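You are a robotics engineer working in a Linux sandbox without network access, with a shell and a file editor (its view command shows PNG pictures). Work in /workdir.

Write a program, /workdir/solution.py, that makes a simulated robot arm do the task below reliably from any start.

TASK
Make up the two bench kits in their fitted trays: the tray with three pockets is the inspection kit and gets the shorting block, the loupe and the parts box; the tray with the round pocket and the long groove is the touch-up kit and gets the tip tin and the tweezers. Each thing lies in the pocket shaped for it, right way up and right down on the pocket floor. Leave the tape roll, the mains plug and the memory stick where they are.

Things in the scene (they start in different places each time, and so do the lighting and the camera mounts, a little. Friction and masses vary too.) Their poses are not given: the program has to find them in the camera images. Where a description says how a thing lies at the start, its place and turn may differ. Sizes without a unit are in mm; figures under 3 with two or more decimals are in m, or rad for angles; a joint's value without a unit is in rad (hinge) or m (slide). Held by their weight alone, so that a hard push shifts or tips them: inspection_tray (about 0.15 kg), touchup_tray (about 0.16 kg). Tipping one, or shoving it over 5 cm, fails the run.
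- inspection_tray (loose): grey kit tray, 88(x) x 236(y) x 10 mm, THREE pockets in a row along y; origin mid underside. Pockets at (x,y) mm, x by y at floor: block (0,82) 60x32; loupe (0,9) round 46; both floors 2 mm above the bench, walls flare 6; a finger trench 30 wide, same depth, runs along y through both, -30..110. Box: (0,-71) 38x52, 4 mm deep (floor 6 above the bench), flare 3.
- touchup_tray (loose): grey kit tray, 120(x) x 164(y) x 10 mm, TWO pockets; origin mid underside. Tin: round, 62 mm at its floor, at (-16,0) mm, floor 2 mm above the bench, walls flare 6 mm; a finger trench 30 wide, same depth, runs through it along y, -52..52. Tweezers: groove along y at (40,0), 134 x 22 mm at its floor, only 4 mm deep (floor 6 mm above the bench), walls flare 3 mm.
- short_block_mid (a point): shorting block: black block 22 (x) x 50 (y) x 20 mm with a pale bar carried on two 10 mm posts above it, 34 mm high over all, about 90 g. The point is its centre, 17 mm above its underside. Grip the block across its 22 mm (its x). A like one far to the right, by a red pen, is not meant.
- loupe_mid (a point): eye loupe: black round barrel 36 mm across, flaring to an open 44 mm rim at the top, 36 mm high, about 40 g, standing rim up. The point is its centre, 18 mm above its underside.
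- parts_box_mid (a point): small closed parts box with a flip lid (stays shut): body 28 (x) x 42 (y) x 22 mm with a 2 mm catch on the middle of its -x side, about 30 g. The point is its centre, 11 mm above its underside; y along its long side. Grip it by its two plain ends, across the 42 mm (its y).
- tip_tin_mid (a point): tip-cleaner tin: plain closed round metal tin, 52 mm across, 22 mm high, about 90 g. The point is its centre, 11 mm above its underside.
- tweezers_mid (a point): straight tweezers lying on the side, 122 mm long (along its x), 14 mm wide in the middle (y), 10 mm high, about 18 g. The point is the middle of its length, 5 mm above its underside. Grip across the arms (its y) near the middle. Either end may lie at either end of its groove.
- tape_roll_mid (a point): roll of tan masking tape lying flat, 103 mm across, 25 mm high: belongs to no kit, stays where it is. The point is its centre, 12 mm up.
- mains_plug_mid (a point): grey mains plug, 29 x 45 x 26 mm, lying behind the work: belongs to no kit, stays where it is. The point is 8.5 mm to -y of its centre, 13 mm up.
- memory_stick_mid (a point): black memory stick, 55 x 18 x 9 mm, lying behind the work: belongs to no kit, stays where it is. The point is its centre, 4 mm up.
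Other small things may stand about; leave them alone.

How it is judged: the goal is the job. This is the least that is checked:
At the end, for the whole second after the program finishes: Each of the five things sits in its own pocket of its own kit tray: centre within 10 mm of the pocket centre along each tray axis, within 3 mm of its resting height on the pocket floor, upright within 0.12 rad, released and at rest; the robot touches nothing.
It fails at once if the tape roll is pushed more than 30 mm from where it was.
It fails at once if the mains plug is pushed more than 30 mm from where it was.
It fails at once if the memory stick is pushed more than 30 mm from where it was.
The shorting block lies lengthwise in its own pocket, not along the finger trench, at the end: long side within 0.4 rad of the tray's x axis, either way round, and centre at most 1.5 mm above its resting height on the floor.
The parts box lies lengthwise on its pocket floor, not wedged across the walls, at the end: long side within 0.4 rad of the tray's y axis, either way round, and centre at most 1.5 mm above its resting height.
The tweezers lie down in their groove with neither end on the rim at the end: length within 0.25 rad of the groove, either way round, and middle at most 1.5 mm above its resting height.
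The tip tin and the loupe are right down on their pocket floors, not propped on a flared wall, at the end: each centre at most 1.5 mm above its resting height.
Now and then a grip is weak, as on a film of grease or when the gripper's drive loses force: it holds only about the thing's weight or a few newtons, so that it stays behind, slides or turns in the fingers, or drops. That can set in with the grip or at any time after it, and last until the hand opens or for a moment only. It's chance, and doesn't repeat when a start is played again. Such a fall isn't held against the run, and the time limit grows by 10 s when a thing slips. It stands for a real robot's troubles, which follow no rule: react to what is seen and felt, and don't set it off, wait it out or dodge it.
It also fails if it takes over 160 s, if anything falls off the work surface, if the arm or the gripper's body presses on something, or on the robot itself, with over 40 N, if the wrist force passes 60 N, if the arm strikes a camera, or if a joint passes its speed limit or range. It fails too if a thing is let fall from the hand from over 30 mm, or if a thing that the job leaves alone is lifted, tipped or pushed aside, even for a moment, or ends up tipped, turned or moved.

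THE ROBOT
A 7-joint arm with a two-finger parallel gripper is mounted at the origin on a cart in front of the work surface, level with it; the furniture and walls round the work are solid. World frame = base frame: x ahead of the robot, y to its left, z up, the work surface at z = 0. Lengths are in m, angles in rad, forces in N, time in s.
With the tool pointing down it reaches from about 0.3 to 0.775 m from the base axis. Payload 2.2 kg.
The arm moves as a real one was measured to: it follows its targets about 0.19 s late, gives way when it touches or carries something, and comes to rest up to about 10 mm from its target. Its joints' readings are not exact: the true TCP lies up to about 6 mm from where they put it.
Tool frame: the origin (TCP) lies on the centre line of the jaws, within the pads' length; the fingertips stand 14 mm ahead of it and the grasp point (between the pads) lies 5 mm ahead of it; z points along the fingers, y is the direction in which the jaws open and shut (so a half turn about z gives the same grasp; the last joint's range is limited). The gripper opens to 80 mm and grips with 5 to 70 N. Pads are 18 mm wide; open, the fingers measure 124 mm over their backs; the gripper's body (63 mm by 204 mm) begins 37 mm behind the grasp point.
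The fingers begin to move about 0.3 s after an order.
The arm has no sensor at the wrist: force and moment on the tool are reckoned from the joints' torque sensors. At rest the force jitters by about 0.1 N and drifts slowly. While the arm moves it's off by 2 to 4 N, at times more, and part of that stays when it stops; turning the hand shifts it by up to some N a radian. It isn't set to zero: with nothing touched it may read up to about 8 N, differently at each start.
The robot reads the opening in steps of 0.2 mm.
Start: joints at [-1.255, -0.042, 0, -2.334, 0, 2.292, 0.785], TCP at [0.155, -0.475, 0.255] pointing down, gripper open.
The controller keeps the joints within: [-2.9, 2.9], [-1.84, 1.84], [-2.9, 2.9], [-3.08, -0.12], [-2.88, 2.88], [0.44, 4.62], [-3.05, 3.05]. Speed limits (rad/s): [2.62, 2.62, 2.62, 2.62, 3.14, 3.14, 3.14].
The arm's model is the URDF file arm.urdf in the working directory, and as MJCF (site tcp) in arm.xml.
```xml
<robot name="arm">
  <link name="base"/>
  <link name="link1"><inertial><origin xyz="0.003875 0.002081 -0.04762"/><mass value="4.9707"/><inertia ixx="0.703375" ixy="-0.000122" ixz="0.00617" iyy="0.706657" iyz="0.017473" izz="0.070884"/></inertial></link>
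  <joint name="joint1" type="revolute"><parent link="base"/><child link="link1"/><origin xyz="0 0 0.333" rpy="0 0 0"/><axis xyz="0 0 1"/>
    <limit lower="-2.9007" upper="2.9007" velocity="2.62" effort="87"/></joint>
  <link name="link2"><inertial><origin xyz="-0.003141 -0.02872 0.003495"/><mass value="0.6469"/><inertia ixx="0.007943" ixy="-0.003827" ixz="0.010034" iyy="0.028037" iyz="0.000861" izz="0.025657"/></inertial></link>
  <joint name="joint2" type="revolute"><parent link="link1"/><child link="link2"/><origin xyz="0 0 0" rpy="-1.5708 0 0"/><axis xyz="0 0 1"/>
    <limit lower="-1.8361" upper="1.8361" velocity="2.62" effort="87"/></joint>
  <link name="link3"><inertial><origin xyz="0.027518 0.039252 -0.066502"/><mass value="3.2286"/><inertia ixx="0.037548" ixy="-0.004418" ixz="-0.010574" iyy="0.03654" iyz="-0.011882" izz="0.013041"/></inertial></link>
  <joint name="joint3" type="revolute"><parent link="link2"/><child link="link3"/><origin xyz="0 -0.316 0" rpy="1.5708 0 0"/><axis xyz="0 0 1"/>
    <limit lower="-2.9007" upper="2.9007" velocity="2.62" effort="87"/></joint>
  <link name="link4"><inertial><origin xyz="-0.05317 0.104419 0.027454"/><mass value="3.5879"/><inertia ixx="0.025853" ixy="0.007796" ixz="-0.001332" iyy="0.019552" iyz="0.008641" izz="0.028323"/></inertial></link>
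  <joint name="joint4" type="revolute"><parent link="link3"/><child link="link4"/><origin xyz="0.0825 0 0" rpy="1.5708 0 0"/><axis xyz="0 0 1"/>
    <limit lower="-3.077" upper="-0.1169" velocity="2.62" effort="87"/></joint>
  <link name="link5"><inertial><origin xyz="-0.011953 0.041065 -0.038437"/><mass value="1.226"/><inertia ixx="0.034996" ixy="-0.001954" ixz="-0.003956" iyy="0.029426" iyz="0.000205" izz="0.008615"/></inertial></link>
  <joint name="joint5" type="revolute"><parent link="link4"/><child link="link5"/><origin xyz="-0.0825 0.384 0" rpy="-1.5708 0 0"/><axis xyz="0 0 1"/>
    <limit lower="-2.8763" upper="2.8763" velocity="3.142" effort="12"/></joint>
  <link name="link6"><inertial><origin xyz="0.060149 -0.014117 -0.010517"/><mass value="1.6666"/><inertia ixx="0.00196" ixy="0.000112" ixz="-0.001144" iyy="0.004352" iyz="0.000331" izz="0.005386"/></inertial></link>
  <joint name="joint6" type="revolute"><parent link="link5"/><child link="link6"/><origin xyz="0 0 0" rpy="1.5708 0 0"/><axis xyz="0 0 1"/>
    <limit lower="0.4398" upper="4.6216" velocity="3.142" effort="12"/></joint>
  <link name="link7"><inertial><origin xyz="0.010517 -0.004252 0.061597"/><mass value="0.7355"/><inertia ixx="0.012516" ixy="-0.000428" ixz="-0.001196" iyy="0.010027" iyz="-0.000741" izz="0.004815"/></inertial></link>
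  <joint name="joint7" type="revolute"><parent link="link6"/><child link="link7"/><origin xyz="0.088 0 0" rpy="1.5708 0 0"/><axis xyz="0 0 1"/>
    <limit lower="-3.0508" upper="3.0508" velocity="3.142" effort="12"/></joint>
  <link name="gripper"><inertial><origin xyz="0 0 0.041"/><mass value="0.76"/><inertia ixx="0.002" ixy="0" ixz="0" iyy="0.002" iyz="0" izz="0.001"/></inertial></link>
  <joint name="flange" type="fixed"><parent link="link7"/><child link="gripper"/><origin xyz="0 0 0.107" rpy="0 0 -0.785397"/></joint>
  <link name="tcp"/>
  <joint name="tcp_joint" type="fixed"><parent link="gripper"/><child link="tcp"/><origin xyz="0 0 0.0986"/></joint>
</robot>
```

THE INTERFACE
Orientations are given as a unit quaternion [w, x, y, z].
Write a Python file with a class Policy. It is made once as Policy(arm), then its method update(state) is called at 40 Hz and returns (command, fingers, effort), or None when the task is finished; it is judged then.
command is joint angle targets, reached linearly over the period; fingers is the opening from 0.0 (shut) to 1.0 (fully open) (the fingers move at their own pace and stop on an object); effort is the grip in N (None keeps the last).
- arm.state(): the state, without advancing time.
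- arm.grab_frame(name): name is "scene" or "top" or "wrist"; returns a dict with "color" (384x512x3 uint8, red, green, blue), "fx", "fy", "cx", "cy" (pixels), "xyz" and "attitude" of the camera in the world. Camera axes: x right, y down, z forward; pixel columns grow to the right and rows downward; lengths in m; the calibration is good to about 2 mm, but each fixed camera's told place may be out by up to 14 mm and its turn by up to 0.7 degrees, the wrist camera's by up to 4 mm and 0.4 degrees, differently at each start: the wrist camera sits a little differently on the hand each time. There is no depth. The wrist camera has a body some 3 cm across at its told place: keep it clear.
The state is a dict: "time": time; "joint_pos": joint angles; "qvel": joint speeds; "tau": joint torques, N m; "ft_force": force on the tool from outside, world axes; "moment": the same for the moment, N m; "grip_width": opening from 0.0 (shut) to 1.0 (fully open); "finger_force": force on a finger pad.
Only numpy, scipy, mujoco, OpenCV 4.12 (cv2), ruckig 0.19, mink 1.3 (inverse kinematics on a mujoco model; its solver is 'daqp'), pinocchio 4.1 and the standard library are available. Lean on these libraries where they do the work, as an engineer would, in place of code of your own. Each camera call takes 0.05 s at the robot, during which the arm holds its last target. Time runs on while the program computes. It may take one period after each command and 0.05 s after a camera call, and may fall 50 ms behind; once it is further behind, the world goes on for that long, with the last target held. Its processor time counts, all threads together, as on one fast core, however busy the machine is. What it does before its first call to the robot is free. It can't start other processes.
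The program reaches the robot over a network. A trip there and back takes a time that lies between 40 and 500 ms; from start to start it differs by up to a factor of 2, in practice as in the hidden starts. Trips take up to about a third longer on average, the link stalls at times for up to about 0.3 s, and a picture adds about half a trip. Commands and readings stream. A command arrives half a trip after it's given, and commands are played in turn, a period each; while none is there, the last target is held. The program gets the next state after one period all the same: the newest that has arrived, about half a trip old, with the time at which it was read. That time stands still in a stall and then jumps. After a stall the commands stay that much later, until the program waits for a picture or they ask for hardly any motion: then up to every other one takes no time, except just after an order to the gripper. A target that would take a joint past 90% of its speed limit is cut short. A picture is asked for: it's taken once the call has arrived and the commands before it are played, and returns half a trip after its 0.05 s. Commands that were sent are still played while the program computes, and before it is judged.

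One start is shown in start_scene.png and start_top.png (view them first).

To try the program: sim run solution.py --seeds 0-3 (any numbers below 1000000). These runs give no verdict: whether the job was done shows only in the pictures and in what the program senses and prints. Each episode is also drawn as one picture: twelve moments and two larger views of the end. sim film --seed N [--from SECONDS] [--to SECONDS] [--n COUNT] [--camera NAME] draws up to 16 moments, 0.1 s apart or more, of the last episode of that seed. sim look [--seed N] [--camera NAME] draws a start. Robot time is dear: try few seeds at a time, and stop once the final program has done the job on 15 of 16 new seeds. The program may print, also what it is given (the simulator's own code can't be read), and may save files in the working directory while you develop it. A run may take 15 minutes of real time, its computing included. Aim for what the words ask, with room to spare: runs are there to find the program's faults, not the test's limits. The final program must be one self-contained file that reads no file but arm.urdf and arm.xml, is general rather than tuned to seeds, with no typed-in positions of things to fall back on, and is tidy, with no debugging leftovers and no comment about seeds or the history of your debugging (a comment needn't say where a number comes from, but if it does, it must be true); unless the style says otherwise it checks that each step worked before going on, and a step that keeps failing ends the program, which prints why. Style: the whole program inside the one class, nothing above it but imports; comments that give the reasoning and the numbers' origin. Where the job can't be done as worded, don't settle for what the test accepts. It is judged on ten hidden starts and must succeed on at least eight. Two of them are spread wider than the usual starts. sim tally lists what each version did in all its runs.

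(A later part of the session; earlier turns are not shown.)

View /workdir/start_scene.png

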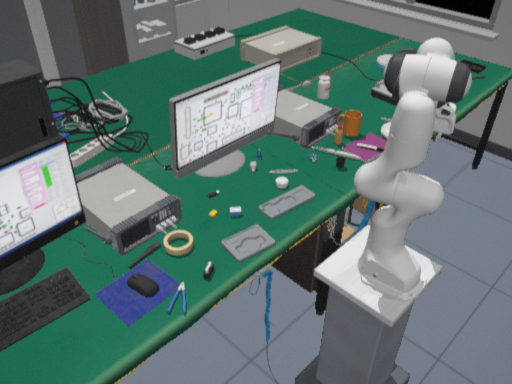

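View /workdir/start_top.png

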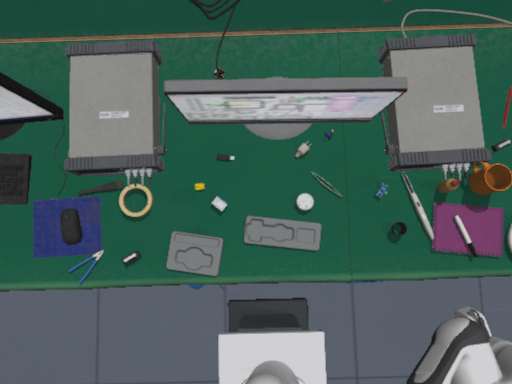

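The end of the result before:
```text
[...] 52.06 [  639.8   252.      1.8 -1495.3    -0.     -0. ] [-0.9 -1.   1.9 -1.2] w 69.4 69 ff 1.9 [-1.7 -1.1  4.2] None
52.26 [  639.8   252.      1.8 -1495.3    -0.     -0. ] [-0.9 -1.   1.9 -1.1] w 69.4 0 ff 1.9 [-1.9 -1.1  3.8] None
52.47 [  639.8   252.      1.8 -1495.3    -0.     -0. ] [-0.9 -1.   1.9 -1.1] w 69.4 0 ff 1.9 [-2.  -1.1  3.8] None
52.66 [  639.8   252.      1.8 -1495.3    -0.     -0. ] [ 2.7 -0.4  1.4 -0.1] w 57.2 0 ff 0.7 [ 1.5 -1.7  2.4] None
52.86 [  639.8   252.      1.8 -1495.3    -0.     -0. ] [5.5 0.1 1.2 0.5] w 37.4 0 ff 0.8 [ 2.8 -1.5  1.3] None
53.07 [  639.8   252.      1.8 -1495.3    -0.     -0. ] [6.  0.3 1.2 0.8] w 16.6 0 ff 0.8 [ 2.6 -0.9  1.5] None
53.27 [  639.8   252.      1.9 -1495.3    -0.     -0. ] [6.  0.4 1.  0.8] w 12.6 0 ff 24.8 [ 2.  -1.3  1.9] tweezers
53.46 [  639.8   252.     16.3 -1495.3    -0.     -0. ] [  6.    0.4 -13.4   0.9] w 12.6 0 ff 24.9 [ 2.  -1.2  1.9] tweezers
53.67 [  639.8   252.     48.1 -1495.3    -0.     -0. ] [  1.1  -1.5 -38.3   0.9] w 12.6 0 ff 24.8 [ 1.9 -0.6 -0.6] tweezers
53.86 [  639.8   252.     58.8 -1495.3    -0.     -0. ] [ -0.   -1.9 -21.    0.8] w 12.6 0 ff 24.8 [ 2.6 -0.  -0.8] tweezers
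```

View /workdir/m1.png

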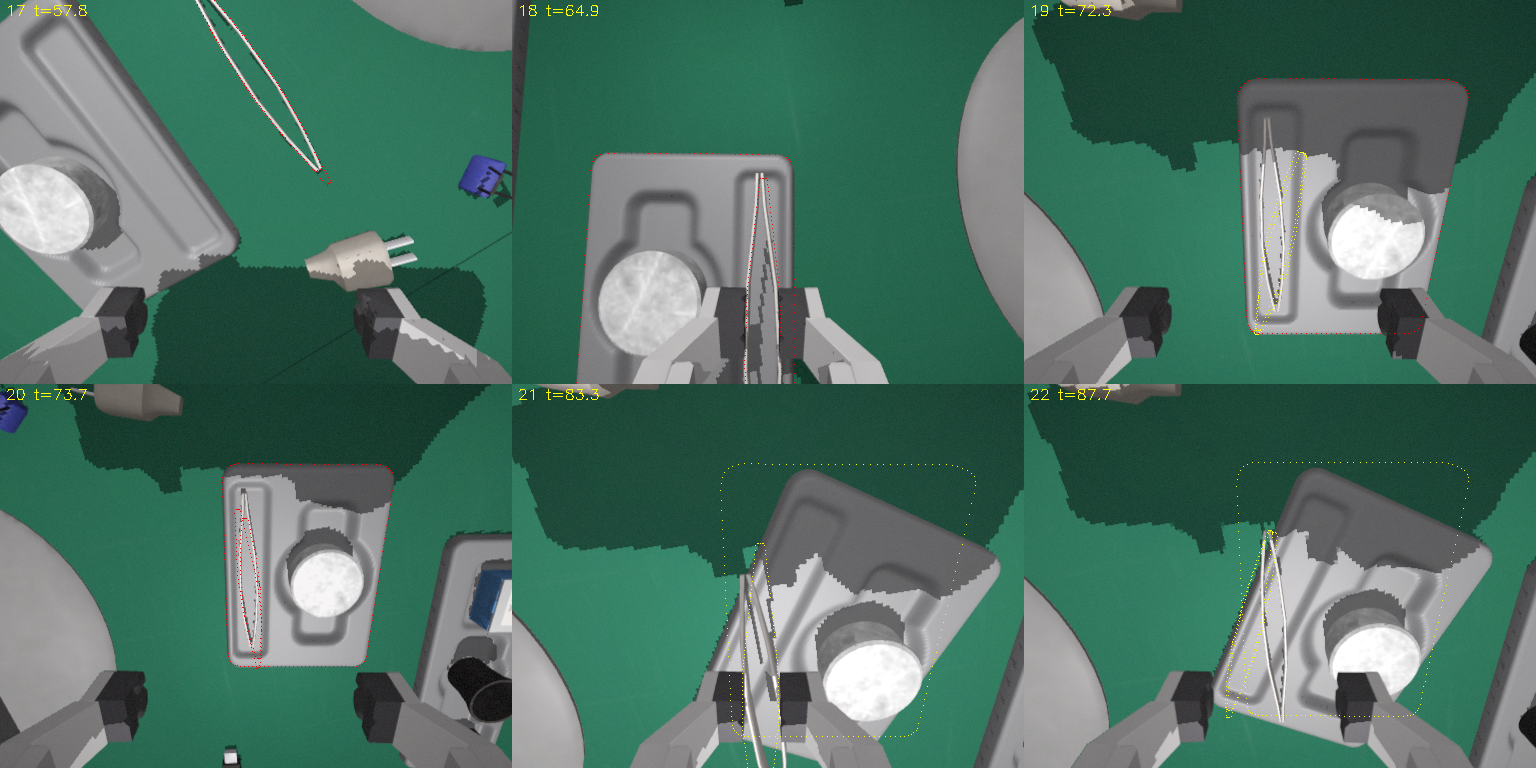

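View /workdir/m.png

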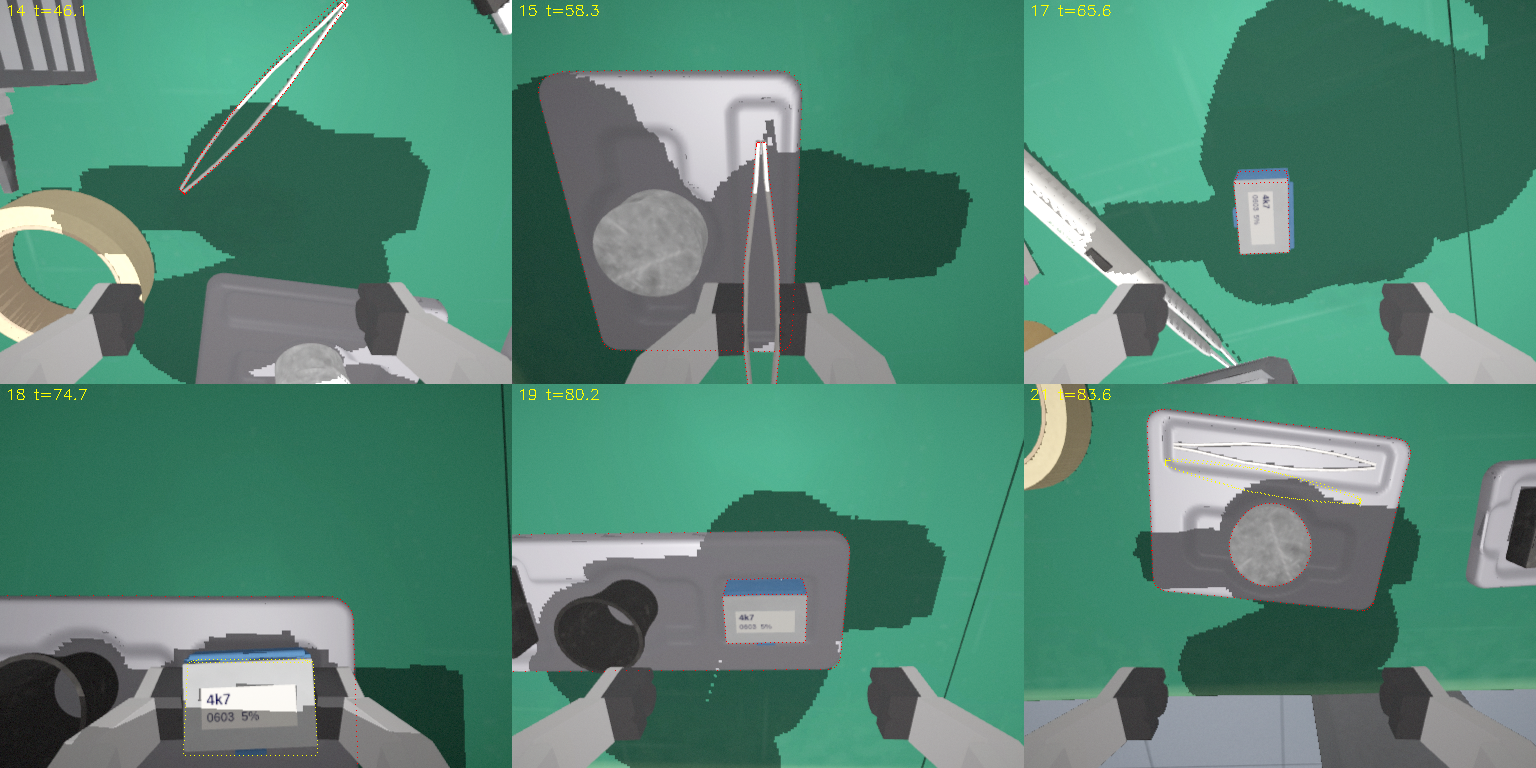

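```bash
cd /workdir; mkdir -p old; cp runs/*.pkl old/; python - <<'E'
s=open('solution.py').read()
def cut(a,b,new):
    global s
    i=s.index(a);j=s.index(b,i);s=s[:i]+new+s[j:]
def rep(a,b):
    global s
    assert a in s,a
    s=s.replace(a,b)
rep("    DEADLINE = 156.0      # the 160 s allowed, less time to let go and back off\n","")
rep("    TRIES = 5             # grips per thing before giving up\n","    TRIES = 6             # grips per thing before giving up\n    EFFORT = 25.0         # N; the heaviest thing weighs under 1 N\n    GOOD_MATCH = 0.65     # share of an outline on edges; true matches mostly score over 0.8\n")
rep("self.opening, self.effort = self.OPEN, 25.0","self.bench_z = 0.0      # the bench's height according to the joints' readings\n        self.opening = self.OPEN")
rep("self.OPEN, self.effort","self.OPEN, self.EFFORT")
rep("    bench_z = 0.0\n\n","")
cut("            tries = dict.fromkeys","            self.say(\"both",'''            todo = list(self.THINGS)
            while todo:
                name = self.choose_next(todo)
                yield from self.deliver(name)
                todo.remove(name)
            for name in (yield from self.inspect()):
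                yield from self.deliver(name)
''')
rep('''    def survey(self):''','''    def deliver(self, name):
        yield from self.locate(name)
        tries = 0
        while not self.seated(name):
            if tries == self.TRIES:
                raise self.Failure(f"the {name} is not in its pocket after {tries} tries")
            tries += 1
            yield from self.transfer(name)
            yield from self.locate(name)
        self.say(f"{name} seated")

    def survey(self):''')
rep('''        self.candidates = {name: self.match(features, name) for name in (*self.TRAYS, *self.THINGS)}
        self.pose = {name: found.pop(0) for name, found in self.candidates.items()}
''','''        self.pose = {name: self.match(features, name)[0] for name in (*self.TRAYS, *self.THINGS)}
''')
rep("if score > 0.6:\n                self.pose[tray] = pose","if score > self.GOOD_MATCH:\n                self.pose[tray] = pose")
cut("    def locate(self","    def pocket(self",'''    def locate(self, name):
        """Measures a thing's pose from close above. If it isn't there, looks round that place from
        higher up, and at last clears the top camera's view and tries the likeliest places in it."""
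        if (yield from self.look_for(name)) or (yield from self.look_for(name, wide=True)):
            return
        tried = self.pose[name]
        yield from self.travel(np.array([0.20, -0.45, 0.25, -1.15, 0, 0]), (0.2,))     # beside the cart, as at the start
        yield from self.settle()
        for pose in map(self.from_top, self.match(self.plan_features(self.view_of(self.grab("top"))), name)):
            if np.linalg.norm((pose - tried)[:2]) > 0.03:
                self.pose[name] = pose
                if (yield from self.look_for(name)):
                    return
        raise self.Failure(f"can't find the {name} the right way up")

    def look_for(self, name, wide=False):
        yield from self.travel(self.plan_look(name, 0.07 if wide else 0.02))
        yield from self.settle()
        pose, score = self.find(self.look(name), name, wide)
        if score < self.GOOD_MATCH:
            self.say(f"{name} not seen where expected (match {score:.2f})")
            return False
        self.pose[name] = pose
        return not wide or (yield from self.look_for(name))

    def find(self, view, name, wide=False):
        """The thing's best-fitting pose near the believed one, and its score."""
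        shape, spin = self.shapes[name], float(name not in self.ROUND)
        fits = []
        for turn in self.ways_round(name):
            guess = np.r_[self.pose[name][:3], self.pose[name][3] + turn, 0, 0]
            found = self.search(view, shape, guess, 0.075 if wide else 0.016, spin * (np.pi / 2 if wide else 0.3))
            for start in (found, guess):
                tray = self.tray_under(start, 0.02)
                # On the bench its height is known; on a tray it may lie on a floor, on the top or across a rim.
                start = np.r_[start[:2], max(start[2], self.bench_z) if tray else self.bench_z, start[3:]]
                height = 0.004 if tray else 0.0005 if name == "tweezers" else 0.001
                pose, score = self.fit(view, shape, start, (0.01, 0.01, height, 0.2 * spin, 0, 0))
                fits.append((score, pose))
                if tray and score < 0.8:
                    pose, score = self.fit(view, shape, pose, (0.01, 0.01, 0.004, 0.2 * spin, 0.1, 0.1))
                    fits.append((score - 0.1, pose))    # more freedom always fits a little better
        score, pose = max(fits, key=lambda fit: fit[0])
        return pose, score

    @staticmethod
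    def ways_round(name):
        """The turns to try in fitting: the two ends of the tweezers differ, and so do the box's hinge and catch."""
        return (0, np.pi) if name in ("tweezers", "box") else (0,)

    def tray_under(self, pose, margin=0.0):
        """The tray that the place is over, or nearest to within the margin; else None."""
        beyond = {tray: np.max(np.abs(self.apply(np.linalg.inv(self.frame(self.pose[tray])), pose[:3])[:2])
                               - np.array(size) / 2000) for tray, size in self.TRAYS.items()}
        tray = min(beyond, key=beyond.get)
        return tray if beyond[tray] < margin else None

''')
cut("                pose, score = self.find(self.look(name, frame)","    def transfer(",'''                pose, score = self.find(self.look(name, frame), name)
                if score >= self.GOOD_MATCH:
                    self.pose[name] = pose
                if score < self.GOOD_MATCH or not self.seated(name):
                    doubtful.append(name)
        return doubtful

''')
rep("Returns what is amiss.\"\"\"\n        amiss = []","Returns what needs a closer one.\"\"\"\n        doubtful = []")
cut("    def transfer(","    # ------------------------------------------------------------------ planning",'''    def transfer(self, name):
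        """One try at taking a thing to its pocket. The caller checks the outcome."""
        grip = self.plan_grip(name)
        if not np.isfinite(grip.cost):
            raise self.Failure(f"no room for the hand at the {name}")
        if (yield from self.pick(name, grip)):
            if grip.crosswise:
                self.say(f"no room to grip the {name} properly here: moving it to a free spot first")
            yield from self.place(name, self.free_spot(name) if grip.crosswise else None)
        yield from self.let_go()

    def pick(self, name, grip):
        self.opening = grip.opening
        yield from self.travel(grip.pose + (0, 0, 0.04, 0, 0, 0), skip=(name,))
        yield from self.settle(0.002)
        yield from self.fingers_still()
        blocked = self.force_guard()
        yield from self.move(grip.pose, 0.06, lambda: blocked() or self.state["finger_force"] > 2)
        yield from self.settle(0.0015, lambda: self.state["finger_force"] < 0.2)
        if self.hand()[2, 3] > grip.pose[2] + 0.004:
            self.say(f"the fingers met something on the way down to the {name}")
            return False
        if self.state["finger_force"] > 0.2:    # open fingers feel nothing unless they rest on the bench
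            yield from self.move(np.r_[grip.pose[:2], self.hand()[2, 3] + 0.002, grip.pose[3:]], 0.06)
            yield from self.settle()
        self.opening = 0.0
        yield from self.fingers_still()
        width = self.state["grip_width"] * self.OPEN
        if abs(width - grip.width) > 0.006 or self.weak():
            self.say(f"bad grip on the {name}: {width * 1000:.0f} mm wide, {self.state['finger_force']:.0f} N")
            return False
        # The jaws have centred the thing and squared it up; only its place and pitch along the pads remain.
        pose = np.r_[self.pose[name][:3], grip.yaw, self.pose[name][4:]]
        inside = self.as_pose(np.linalg.inv(self.hand()) @ self.frame(pose)) * (1, 0, 1, 1, 0, 1)
        inside[3] = 0 if name in self.ROUND else np.round(inside[3] / (np.pi / 2)) * np.pi / 2
        self.held = SimpleNamespace(name=name, inside=inside, width=width, shaken=False)
        return True

    def weak(self):
        return self.state["finger_force"] < 0.5 * self.EFFORT

    def held_pose(self):
        return self.as_pose(self.hand() @ self.frame(self.held.inside))

    def dropped(self):
        """True once the fingers have closed past the held thing; notes where that happened."""
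        held = self.held
        if held and self.state["grip_width"] * self.OPEN < held.width - 0.005:
            self.say(f"the {held.name} slipped out of the hand")
            pose = self.held_pose()
            height = self.bench_z + (0.006 if self.tray_under(pose) else 0)
            self.pose[held.name], self.held = np.r_[pose[:2], height, pose[3], 0, 0], None
        return self.held is None

    def place(self, name, spot):
        """Carries the held thing to its pocket, or to a spot on the bench, and sets it down."""
        def goal():
            return self.pocket(name) if spot is None else spot

        def losing_it():
            """Dropped, or about to be while still beside the place it came from."""
            return self.dropped() or (self.weak() and np.linalg.norm((self.target - start)[:2]) < 0.002)

        start = self.target
        pose = self.plan_release(name, goal())
        # Carried as low as the clutter allows, a thing that slips is least likely to tumble or roll away.
        # The tweezers can't tumble, but could swing down and sweep something aside: they go higher.
        lifts = pose[2] - goal()[2, 3] + self.bench_z + np.array([0.024, 0.044, 0.054, 0.09])
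        if not (yield from self.travel(pose, lifts[2:] if name == "tweezers" else lifts, (name,), losing_it)):
            if self.held:
                self.say(f"weak grip on the {name}: putting it back to grip it afresh")
                yield from self.lower(start)
            return
        yield from self.settle()
        if self.dropped():
            return
        self.check_in_hand(name)
        pose = self.plan_release(name, goal())
        if not (yield from self.move(pose + (0, 0, 0.012, 0, 0, 0), 0.1, self.dropped)):
            return
        yield from self.settle(0.001, lambda: not self.dropped())
        # Aiming 1.5 mm too low presses with under 2 N, so that the thing is down before it is let go.
        # But fingers that rested on the tray would drag it as they open: they stay just above it.
        pose[2] -= 0.0015
        if spot is None:
            pose[2] += max(self.pose[self.THINGS[name]["tray"]][2] + self.TRAY_TOP + 0.001 - self.lowest(pose), 0)
        yield from self.lower(pose)

    def lowest(self, pose):
        """The height of the fingertips' lowest corner."""
        return self.apply(self.frame(pose), self.shapes["fingers"])[:, 2].min()

    def lower(self, pose):
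        blocked = self.force_guard()
        if not self.dropped():
            yield from self.move(pose, 0.05, lambda: self.dropped() or blocked())
            yield from self.settle()

    def check_in_hand(self, name):
        """Measures how the thing sits in the fingers, in case it has slid or turned."""
        view = self.look(name)
        view.camera = self.mount
        shape, inside = self.shapes[name], self.held.inside
        # Only one end of the tweezers is in view, too little to tell a slide from a turn: a slide is likelier.
        doubt = (0.005, 0.001, 0.001, 0, 0, 0.02) if name == "tweezers" else (0.005, 0.001, 0.003, 0, 0, 0.05)
        pose, score = self.fit(view, shape, inside, doubt)
        if score < 0.8 or name == "tweezers":
            pitches = (0,) if name == "tweezers" else (0, -0.3, 0.3)
            for turn, slide, pitch in itertools.product(self.ways_round(name), (0, -0.006, 0.006), pitches):
                other, other_score = self.fit(view, shape, inside + (slide, 0, 0, turn, 0, pitch), doubt, (12, 7, 4, 3))
                if other_score > score + 0.05:
                    pose, score = other, other_score
        if score < self.GOOD_MATCH:
            self.say(f"can't make out the {name} in the fingers (match {score:.2f})")
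        elif np.linalg.norm((pose - inside)[:3]) > 0.0025 or abs(pose[5] - inside[5]) > 0.08:
            self.say(f"the {name} has shifted in the fingers")
            self.held.inside = pose

    def let_go(self):
        """Opens just enough to free the thing without touching its neighbours, and rises clear."""
        if not self.dropped():
            self.pose[self.held.name], self.held = np.r_[self.held_pose()[:4], 0, 0], None
        if self.opening == 0:
            self.opening = min(self.state["grip_width"] * self.OPEN + 0.008, self.OPEN)
            yield from self.fingers_still()
        yield from self.move(np.r_[self.target[:2], max(self.target[2], self.LOOK_HEIGHT), self.target[3:]], 0.2)
        self.opening = self.OPEN

''')
rep(", width=width, shaken=False)",", width=width)")
rep("0.3 if self.held else 0.38","0.22 if self.held else 0.38")
rep("def settle(self, tolerance=None):\n        \"\"\"Waits for the arm to rest; given a tolerance, also works off what friction left of the move.\"\"\"",
    "def settle(self, tolerance=np.inf, allowed=lambda: True):\n        \"\"\"Waits for the arm to rest; given a tolerance, also works off what friction left of the move.\"\"\"")
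rep("if tolerance is None or attempt == 2 or np.linalg.norm(self.hand()[:3, 3] - self.target[:3]) < tolerance:","if attempt == 2 or not allowed() or np.linalg.norm(self.hand()[:3, 3] - self.target[:3]) < tolerance:")
# grip planner
rep('''        obstacles = self.obstacles((name, self.tray_under(pose)))
        best = None
        for skew_set, leans, shifts in (((0,), (0,), (0,)), (skews, np.linspace(-1, 1, 5) * self.MAX_LEAN,
                                                            (0, -0.004, 0.004, -0.012, 0.012, -0.024, 0.024))):
''','''        shifts = (0, -0.004, 0.004, -0.012, 0.012, -0.024, 0.024)
        if self.tray_under(pose):       # turning or sliding it there would take the tray along
            skews, shifts = (0,), (0,)
        # On or beside a tray the fingertips stay above its top, which the tweezers on the bench are too low for.
        tray = self.tray_under(pose, 0 if name == "tweezers" else 0.05)
        ground = self.pose[tray][2] + self.TRAY_TOP + 0.0015 if tray else pose[2] + 0.0025
        middle = self.apply(self.frame(pose), np.array([0, 0, thing["tip"] / 1000 + self.PAD]))
        obstacles, in_the_way = self.obstacles((name, tray)), self.obstacles((name,))
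        best = None
        for skew_set, leans, shift_set in (((0,), (0,), (0,)), (skews, np.linspace(-1, 1, 5) * self.MAX_LEAN, shifts)):
''')
rep("itertools.product(leans, shifts, (0.009","itertools.product(leans, shift_set, (0.009")
cut("            # The pads' middles go","            poses[:, :3] -= self.PAD",'''            # The pads' middles go to the same height whatever the lean, unless a corner would touch.
            pad = np.maximum(middle[2], ground + self.PAD * (np.cos(lean) + np.abs(np.sin(lean))))
            poses = np.c_[middle[:2] + shift[:, None] * jaws, pad, yaw, lean[:, None] * jaws]
''')
rep("swept = np.minimum(swept, self.room(obstacles,","swept = np.minimum(swept, self.room(in_the_way,")
cut("    def plan_look(","    def plan_release(",'''    def plan_look(self, name, margin):
        """A roomy pose from which the camera sees the thing with a margin round it, if possible
        with the hand already turned for the next step."""
        pose = self.pose[name]
        ready = self.target[3] if self.tray_under(pose) else self.plan_grip(name).pose[3]
        turn, ahead, aside, rise = np.array(list(itertools.product(
            np.arange(-5, 7) * np.pi / 6, (-0.02, 0, 0.03, 0.06, 0.09), (0, -0.04, 0.04), (0, 0.03, 0.07)))).T
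        c, s = np.cos(ready + turn), np.sin(ready + turn)
        poses = np.c_[pose[0] - ahead * c + aside * s, pose[1] - ahead * s - aside * c, self.LOOK_HEIGHT + rise,
                      ready + turn, 0 * c, 0 * c]
        cost = self.wind(poses) + 0.3 * np.abs(turn) + 2 * np.abs(ahead) + 6 * np.abs(aside) + 8 * rise
        cost += self.crowding(self.hand_room(self.obstacles(), poses, self.OPEN)[1], 0.03)
        points = self.apply(self.frame(pose), np.vstack(self.shapes[name].parts))
        points = np.vstack([points + margin * np.array(way) for way in ((1, 0, 0), (-1, 0, 0), (0, 1, 0), (0, -1, 0))])
        seen = self.apply(np.linalg.inv(self.frames(poses) @ self.mount), points)
        # In tangents, the picture spans 0.85 each side and 0.64 up; the open fingers begin 0.32 down, 0.35 aside.
        u, v = np.abs(seen[..., 0] / seen[..., 2]), seen[..., 1] / seen[..., 2]
        lost = np.max([u - 0.85, np.abs(v) - 0.62, np.minimum(v - 0.3, u - 0.3), 0 * u], axis=(0, 2))
        return poses[(cost + 20 * lost).argmin()]

''')
# shapes
rep('''shapes["box"] = shape([(ring(28, 42, 0), ring(28, 42, 22))], [ring(28, 42, 22)])''','''shapes["box"] = shape([(ring(28, 42, 0), ring(28, 42, 22)),
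                               (ring(3, 36, 19, x=15), ring(3, 36, 21.5, x=15)),        # hinge
                               (ring(2.5, 10, 18, x=-14.75), ring(2.5, 10, 21.5, x=-14.75))],   # catch
                              [ring(28, 42, 22)])''')
rep('''        edges = (((9, 41.5, 0.5), (9, 54, 0.5)), ((9, 55, 2), (9, 55.3, 14)), ((9, 49.9, 2), (9, 50.2, 14)),
                 ((-9, 42, 15), (-9, 48, 15)), ((7, 50, 15), (-7, 49.2, 15)))      # mm, measured in wrist pictures
''','''        # In mm, traced in wrist pictures; the heights were set by touching the trays with the fingertips.
        edges = (((8, 41.5, 2.9), (8, 54, 2.9)), ((8, 55, 4.4), (8, 55.3, 16.4)), ((8, 49.9, 4.4), (8, 50.2, 16.4)),
                 ((-10, 42, 17.4), (-10, 48, 17.4)), ((6, 50, 17.4), (-8, 49.2, 17.4)))
''')
cut("        tray = self.tray_under(self.as_pose(hand))","        for tray in self.TRAYS:     # a tray",'''        where = self.as_pose(hand @ self.frame(self.held.inside)) if self.held else self.pose[name]
        tray = self.tray_under(where)
        if tray:
            free = view.free.copy()
            self.hide(view, self.apply(self.frame(where), np.vstack(self.shapes[name].parts)))
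            self.track_tray(view, tray)
            view.free = free
''')
rep('''True, 0, 11)
        return view
''','''True, 0, 11)
        if name == "tweezers":
            # Their arms are thin pale lines. Keeping only such lines gets rid of shadows and pocket walls.
            lines = cv2.morphologyEx(cv2.GaussianBlur(view.tones[..., 2], (0, 0), 0.7), cv2.MORPH_TOPHAT, np.ones((17, 17)))
            thin = np.clip(8 * lines - 0.3, 0, 0.7)
            view.tones = cv2.merge([thin, 0 * thin, 0 * thin])
        return view

    def track_tray(self, view, tray):
        """Refits a tray from the part in view. Besides nudges, this takes out the arm's own error here."""
        shape, doubt = self.shapes[tray], (0.002, 0.002, 0.001, 0.02, 0, 0)
        pose, score = self.fit(view, shape, self.pose[tray], doubt, (12, 6, 3, 3))
        if score < 0.8:
            other = self.fit(view, shape, self.search(view, shape, self.pose[tray], 0.021, 0.2), doubt)
            pose, score = other if other[1] > score + 0.15 else (pose, score)
        if score > self.GOOD_MATCH:
            self.pose[tray] = pose
''')
rep("edge[rows, peak] > 0.03     # about three times","edge[rows, peak] > 0.035    # about three times")
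open('solution.py','w').write(s)
E
cat > replay.py <<'E'
import pickle,sys,glob,numpy as np,cv2,time
from solution import Policy
from types import SimpleNamespace as N
np.set_printoptions(precision=1,suppress=True,linewidth=200)
names=sys.argv[2].split(',');ims=[]
for fn in sorted(glob.glob(sys.argv[1])):
    log,frs,fits,txt,mount,told=pickle.load(open(fn,'rb'))
    for i,n in sorted({(k,n) for k,n,_,_ in fits if n in names}):
        f=frs[i];p=Policy(None);p.state=f['st'];p.mount=mount;p.told_mount=told;p.pose={k:v.copy() for k,v in f['pose'].items()};p.clutter=np.zeros(p.plan_xy.shape[:2],'u1');p.grab=lambda c:f
        p.bench_z=np.mean([p.pose[t][2] for t in p.TRAYS]);t=time.process_time()
        if f['held']:
            p.held=N(**f['held']);R=[];of=p.fit
            def fit(v,sh,*a):
                r=of(v,sh,*a)
                if sh is p.shapes[n]:R.append((r[1],r[0],v))
                return r
            p.fit=fit;i0=p.held.inside.copy();p.check_in_hand(n);q,pose,v=max(R,key=lambda r:r[0]);print(fn[-8:-4],i,n,'held',round(q,2),(pose-i0)*1e3,(p.held.inside-i0)*1e3,round(time.process_time()-t,2))
        else:
            v=p.look(n);pose,q=p.find(v,n);p.pose[n]=pose;l=p.as_pose(np.linalg.inv(p.pocket(n))@p.frame(pose))
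            print(fn[-8:-4],i,n,round(q,2),(l*1e3,p.seated(n)) if abs(l[:2]).max()<.04 else pose*1e3,round(time.process_time()-t,2))
        im=f['color'][...,::-1].copy()
        if len(sys.argv)>3:im=(v.tones[...,:1].repeat(3,2)*255).astype('u1')
        for u in p.contour(v,p.shapes[n],p.frame(pose),4)[1]:cv2.circle(im,(int(round(u[0])),int(round(u[1]))),0,(0,0,255),-1)
        cv2.putText(im,f"{fn[-8:-4]} {i} {q:.2f}",(5,15),0,.5,(0,255,255));ims.append(im[:,56:456])
while len(ims)%5:ims.append(0*im[:,56:456])
cv2.imwrite('m.png',np.vstack([np.hstack(ims[r:r+5]) for r in range(0,min(len(ims),25),5)]))
E
python replay.py 'old/*.pkl' box,tin,block,loupe; python replay.py 'old/*.pkl' tweezers t
```

View /workdir/m.png

```text
1194 8 tin 0.96 [  430.3   399.5    -0.4 -1570.8     0.      0. ] 0.17
1194 9 tin held 0.98 [-0.3  0.2  0.1  0.   0.  -9.6] [0. 0. 0. 0. 0. 0.] 0.25
1194 10 tin 0.96 (array([   0.7,   -0.3,   -1. , -517.4,   -0. ,    0. ]), np.True_) 0.24
1194 11 box 1.0 [ 578.4 -163.9    0.5  762.     0.     0. ] 0.34
1194 12 box held 1.0 [-0.6 -0.  -0.2  0.   0.   5.1] [0. 0. 0. 0. 0. 0.] 0.12
1194 13 box 0.84 (array([-0.2,  0.4,  0.3, -2.9, -0. ,  0. ]), np.True_) 0.43
1194 14 block 0.86 [ 667.2  170.7   -0.1 -848.2    0.     0. ] 0.28
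1194 15 block held 0.84 [-0.  -0.   0.5  0.   0.  29. ] [0. 0. 0. 0. 0. 0.] 0.15
1194 16 block 0.89 (array([  -0.3,   -0.8,   -1.2, 3131.1,   -0. ,    0. ]), np.True_) 0.18
1194 17 loupe 1.0 [  640.6    -2.6     0.2 -1570.8     0.      0. ] 0.11
1194 18 loupe held 1.0 [ 0.9  0.   0.4  0.   0.  -1.4] [0. 0. 0. 0. 0. 0.] 0.1
1194 19 loupe 1.0 (array([   -0. ,    -1. ,    -0.1, -1571.6,    -0. ,     0. ]), np.True_) 0.13
1194 20 block 0.78 (array([  -1.8,    0.9,   -2.2, 3131. ,   44.6,  -16.8]), np.True_) 0.47
1194 20 box 0.96 (array([-0.5, -1.2, -1.3, -6.4, -0. ,  0. ]), np.True_) 0.57
1194 20 loupe 0.56 (array([   -3.3,    -1.5,    -1.7, -1572.5,    -0. ,     0. ]), np.True_) 0.62
1194 21 tin 0.88 (array([   2. ,   -0.8,    0.9, -517.9,   -0. ,    0. ]), np.True_) 0.15
1194 22 loupe 1.0 (array([   -0.5,    -2. ,     0.4, -1574.5,    -0. ,     0. ]), np.True_) 0.13
1194 23 block 0.79 (array([  -2. ,    0.5,   -2.6, 3118. ,   -0. ,    0. ]), np.True_) 0.49
1194 23 box 0.96 (array([-0.2, -0.8, -0.5, -2.5, -0. ,  0. ]), np.True_) 0.3
1194 23 loupe 0.62 (array([   -0.9,    -1.8,    -0.8, -1572.4,    -0. ,     0. ]), np.True_) 0.39
1194 24 tin 0.82 (array([   2.2,   -0.8,    1.4, -517.7,   -0. ,    0. ]), np.True_) 0.14
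2311 5 tin 1.0 [  557.7   214.6    -0.4 -1570.8     0.      0. ] 0.22
2311 6 tin held 0.92 [ -1.2   0.1   0.3   0.    0.  -21.2] [0. 0. 0. 0. 0. 0.] 0.1
2311 7 tin 0.78 (array([   -1. ,    -0.3,    -2.2, -1573.2,    -0. ,     0. ]), np.True_) 0.27
2311 8 box 0.96 [ 390.3  264.8   -0.3 2880.     0.     0. ] 0.36
  24.0 s  the box has shifted in the fingers
2311 9 box held 0.83 [-2.9 -0.4 -1.3  0.   0.  41.7] [-2.9 -0.4 -1.3  0.   0.  41.7] 0.13
2311 10 box 0.74 (array([   -0.9,    -0.1,    -3. , -3141.5,    -0. ,     0. ]), np.True_) 0.72
2311 11 block 0.89 [ 560.6 -337.4   -0.2  159.3    0.     0. ] 0.18
  38.1 s  the block has shifted in the fingers
2311 12 block held 0.88 [  -7.6   -0.     1.5    0.     0.  -303.4] [  -7.6   -0.     1.5    0.     0.  -303.4] 0.73
2311 13 block 0.92 (array([ 0.5,  0.4,  0.1,  3.1, -0. ,  0. ]), np.True_) 0.16
2311 14 loupe 1.0 [  584.   -195.6    -0.3 -1570.8     0.      0. ] 0.1
2311 15 loupe held 1.0 [-0.5 -0.   0.7  0.   0.  -5.2] [0. 0. 0. 0. 0. 0.] 0.13
2311 16 loupe 0.96 (array([   -0. ,    -1.8,     0. , -1047. ,    -0. ,     0. ]), np.True_) 0.19
2570 8 tin 1.0 [  372.2  -324.4    -1.  -1570.8     0.      0. ] 0.11
2570 9 tin 0.99 [  368.   -323.9    -1.  -1570.5     0.      0. ] 0.11
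2570 10 tin held 0.94 [ -1.1   0.1   0.2   0.    0.  -17.3] [0. 0. 0. 0. 0. 0.] 0.09
2570 11 tin 0.68 (array([ 1.6,  0.9,  0.8,  0.5, -0. ,  0. ]), np.True_) 0.21
2570 12 box 0.94 [506.2 260.4  -0.3   8.1   0.    0. ] 0.33
  44.6 s  the box has shifted in the fingers
2570 13 box held 0.85 [-2.  -0.5 -3.   0.   0.  35.3] [-2.  -0.5 -3.   0.   0.  35.3] 1.54
2570 14 box 0.91 (array([   2. ,   -1. ,    0.1, 3131.6,   -0. ,    0. ]), np.True_) 0.4
2570 15 loupe 1.0 [  401.9   407.9    -0.3 -1570.8     0.      0. ] 0.17
2570 16 loupe held 1.0 [-0.3  0.2  0.4  0.   0.  -4.1] [0. 0. 0. 0. 0. 0.] 0.1
2570 17 loupe 1.0 (array([    0.1,     2.8,     0.2, -1522.5,    -0. ,     0. ]), np.True_) 0.13
2570 18 block 0.84 [ 689.  -136.    -0.7 1341.2    0.     0. ] 0.22
2570 19 block 0.84 [ 677.4 -124.7   -0.6  860.4    0.     0. ] 0.2
2570 20 block held 0.84 [-1.1 -0.1  0.9  0.   0.  12.2] [0. 0. 0. 0. 0. 0.] 0.09
2570 21 block 0.85 (array([ 0.5, -0.1, -0.8, -6.1, -0. ,  0. ]), np.True_) 0.18
2570 22 block 0.87 (array([  1.2,   2.6,  -2.9, -15.5,  -0. ,   0. ]), np.True_) 0.28
2570 22 box 0.94 (array([   1.4,   -1.5,    0.7, 3132.2,   -0. ,    0. ]), np.True_) 0.39
2570 22 loupe 0.79 (array([   -0.2,     3.2,    -0.3, -1521.8,    -0. ,     0. ]), np.True_) 0.22
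2570 23 tin 0.65 (array([ 1.3,  0.8,  0.9,  0.7, -0. ,  0. ]), np.True_) 0.22
9932 5 tin 1.0 [  624.7  -133.     -0.1 -1570.8     0.      0. ] 0.13
9932 6 tin held 0.9 [ -0.9  -0.2   0.2   0.    0.  -24. ] [0. 0. 0. 0. 0. 0.] 0.11
9932 7 tin 0.85 (array([    0.5,    -0.7,    -1.4, -1572. ,    -0. ,     0. ]), np.True_) 0.15
9932 8 loupe 1.0 [  557.5   -80.6     0.  -1570.8     0.      0. ] 0.1
9932 9 loupe held 0.97 [-0.4  0.   0.3  0.   0.  -4.6] [0. 0. 0. 0. 0. 0.] 0.1
9932 10 loupe 1.0 (array([    0.5,     1.2,     0.4, -1571.6,    -0. ,     0. ]), np.True_) 0.13
9932 11 block 0.85 [ 507.5  470.6   -0.5 -106.6    0.     0. ] 0.25
9932 12 block held 0.81 [-1.4 -0.1  1.   0.   0.  24.3] [0. 0. 0. 0. 0. 0.] 0.1
9932 13 block 0.86 (array([-0.1, -0.1, -0.4, -1.7, -0. ,  0. ]), np.True_) 0.16
9932 17 box 0.87 [ 527.  -369.7   -0.8 1332.9    0.     0. ] 0.47
  74.7 s  the box has shifted in the fingers
9932 18 box held 0.71 [ 4.6 -0.3  1.6  0.   0.  -3.4] [ 4.6 -0.3  1.6  0.   0.  -3.4] 1.93
9932 19 box 1.0 (array([ 4.4,  0.9,  1.2,  8.2, -0. ,  0. ]), np.True_) 0.34
9932 20 block 0.71 (array([  0.8,   2.4,  -2.5, -12.4,  -0. ,   0. ]), np.True_) 0.42
9932 20 box 0.82 (array([ 3. , -1.1, -4.4,  7.3, -0. ,  0. ]), np.True_) 0.67
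9932 20 loupe 0.94 (array([    0.1,     1.4,    -0.6, -1578.9,    -0. ,     0. ]), np.True_) 0.13
9932 21 tin 0.96 (array([    1.3,    -0.6,    -0.3, -1570.8,    -0. ,     0. ]), np.True_) 0.14
9932 23 tin 0.96 (array([    1.4,    -0.6,    -0.2, -1570.9,    -0. ,     0. ]), np.True_) 0.22
9932 24 block 0.82 (array([  0.6,   2.2,  -2.5, -13.2,  -0. ,   0. ]), np.True_) 0.22
9932 24 box 0.76 (array([ 2.8, -1.4, -4.7,  5.3, -0. ,  0. ]), np.True_) 0.61
9932 24 loupe 1.0 (array([    0.2,     1.3,    -0.6, -1579.1,    -0. ,     0. ]), np.True_) 0.12
1194 5 tweezers 1.0 [ 450.1 -388.2    0.3 -403.1    0.     0. ] 0.53
1194 6 tweezers held 0.76 [-1.   0.2 -0.1  0.   0.   1.8] [0. 0. 0. 0. 0. 0.] 0.43
1194 7 tweezers 0.96 (array([  -0.1,    1.8,    0.3, 3127.4,   -0. ,    0. ]), np.True_) 0.66
1194 21 tweezers 0.8 (array([  -1.4,    1.6,   -3.1, 3127.1,   -0. ,    0. ]), np.True_) 0.8
1194 24 tweezers 0.76 (array([    0.3,     2.3,    -3.9, -3136.8,    -0. ,     0. ]), np.True_) 1.01
2311 17 tweezers 0.73 [ 695.6  -86.1   -0.1 4666.4    0.     0. ] 0.44
  64.9 s  the tweezers has shifted in the fingers
2311 18 tweezers held 0.86 [-9.8  0.3  0.1  0.   0.  -0.4] [-9.8  0.2  0.1  0.   0.  -0.3] 0.59
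2311 19 tweezers 0.8 (array([ 2. ,  1.1, -0.5, 87.7, -0. ,  0. ]), np.True_) 0.78
2311 20 tweezers 0.78 (array([ 3. ,  0.9, -0.3, 90.3, -0. ,  0. ]), np.True_) 0.8
  83.3 s  can't make out the tweezers in the fingers (match 0.43)
2311 21 tweezers held 0.47 [  -9.9    0.9    0.1 3141.6    0.    -3.1] [0. 0. 0. 0. 0. 0.] 1.05
2311 22 tweezers 0.68 (array([  7.5,  -0.2,   0.2,  60. ,   4.3, 125.8]), np.False_) 1.19
2311 23 tweezers 0.53 (array([   -4.8,     0.5,     3. , -3132.2,    -0. ,     0. ]), np.True_) 1.32
2311 24 tweezers 0.22 [ 307.4 -425.2   -0.5 1729.5    0.     0. ] 0.39
2311 25 tweezers 0.16 [ 309.2 -422.9   -0.5 1742.9    0.     0. ] 0.29
2570 5 tweezers 1.0 [  583.3  -133.1    -0.3 -1090.1     0.      0. ] 0.37
  13.5 s  the tweezers has shifted in the fingers
2570 6 tweezers held 0.89 [-2.9  0.1 -0.   0.   0.   0.1] [-2.8  0.1 -0.   0.   0.  -1.4] 0.42
2570 7 tweezers 0.8 (array([   1.6,    1. ,    1.4, 3119.5,   -0. ,    0. ]), np.True_) 0.73
2570 23 tweezers 0.75 (array([  -1.3,    1.2,   -4.4, 3125.4,   -0. ,    0. ]), np.True_) 0.65
9932 14 tweezers 0.96 [ 640.1  251.9   -0.7 2446.3    0.     0. ] 0.4
  58.3 s  the tweezers has shifted in the fingers
9932 15 tweezers held 0.94 [-4.  -0.1  0.2  0.   0.   2. ] [-4.  -0.1  0.2  0.   0.   2. ] 0.4
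9932 16 tweezers 0.95 (array([    0.6,    -0.3,    -1.1, -3125.6,    -0. ,     0. ]), np.True_) 0.61
9932 21 tweezers 0.76 (array([   -9.8,    -2.3,    -2.4, -3078.2,    -0. ,     0. ]), np.True_) 0.84
9932 22 tweezers 0.93 (array([    2. ,     0.9,    -2.9, -3123.7,    -0. ,     0. ]), np.True_) 0.45
9932 23 tweezers 0.78 (array([  -10.1,    -2.4,    -3.1, -3083.3,    -0. ,     0. ]), np.True_) 0.8
```

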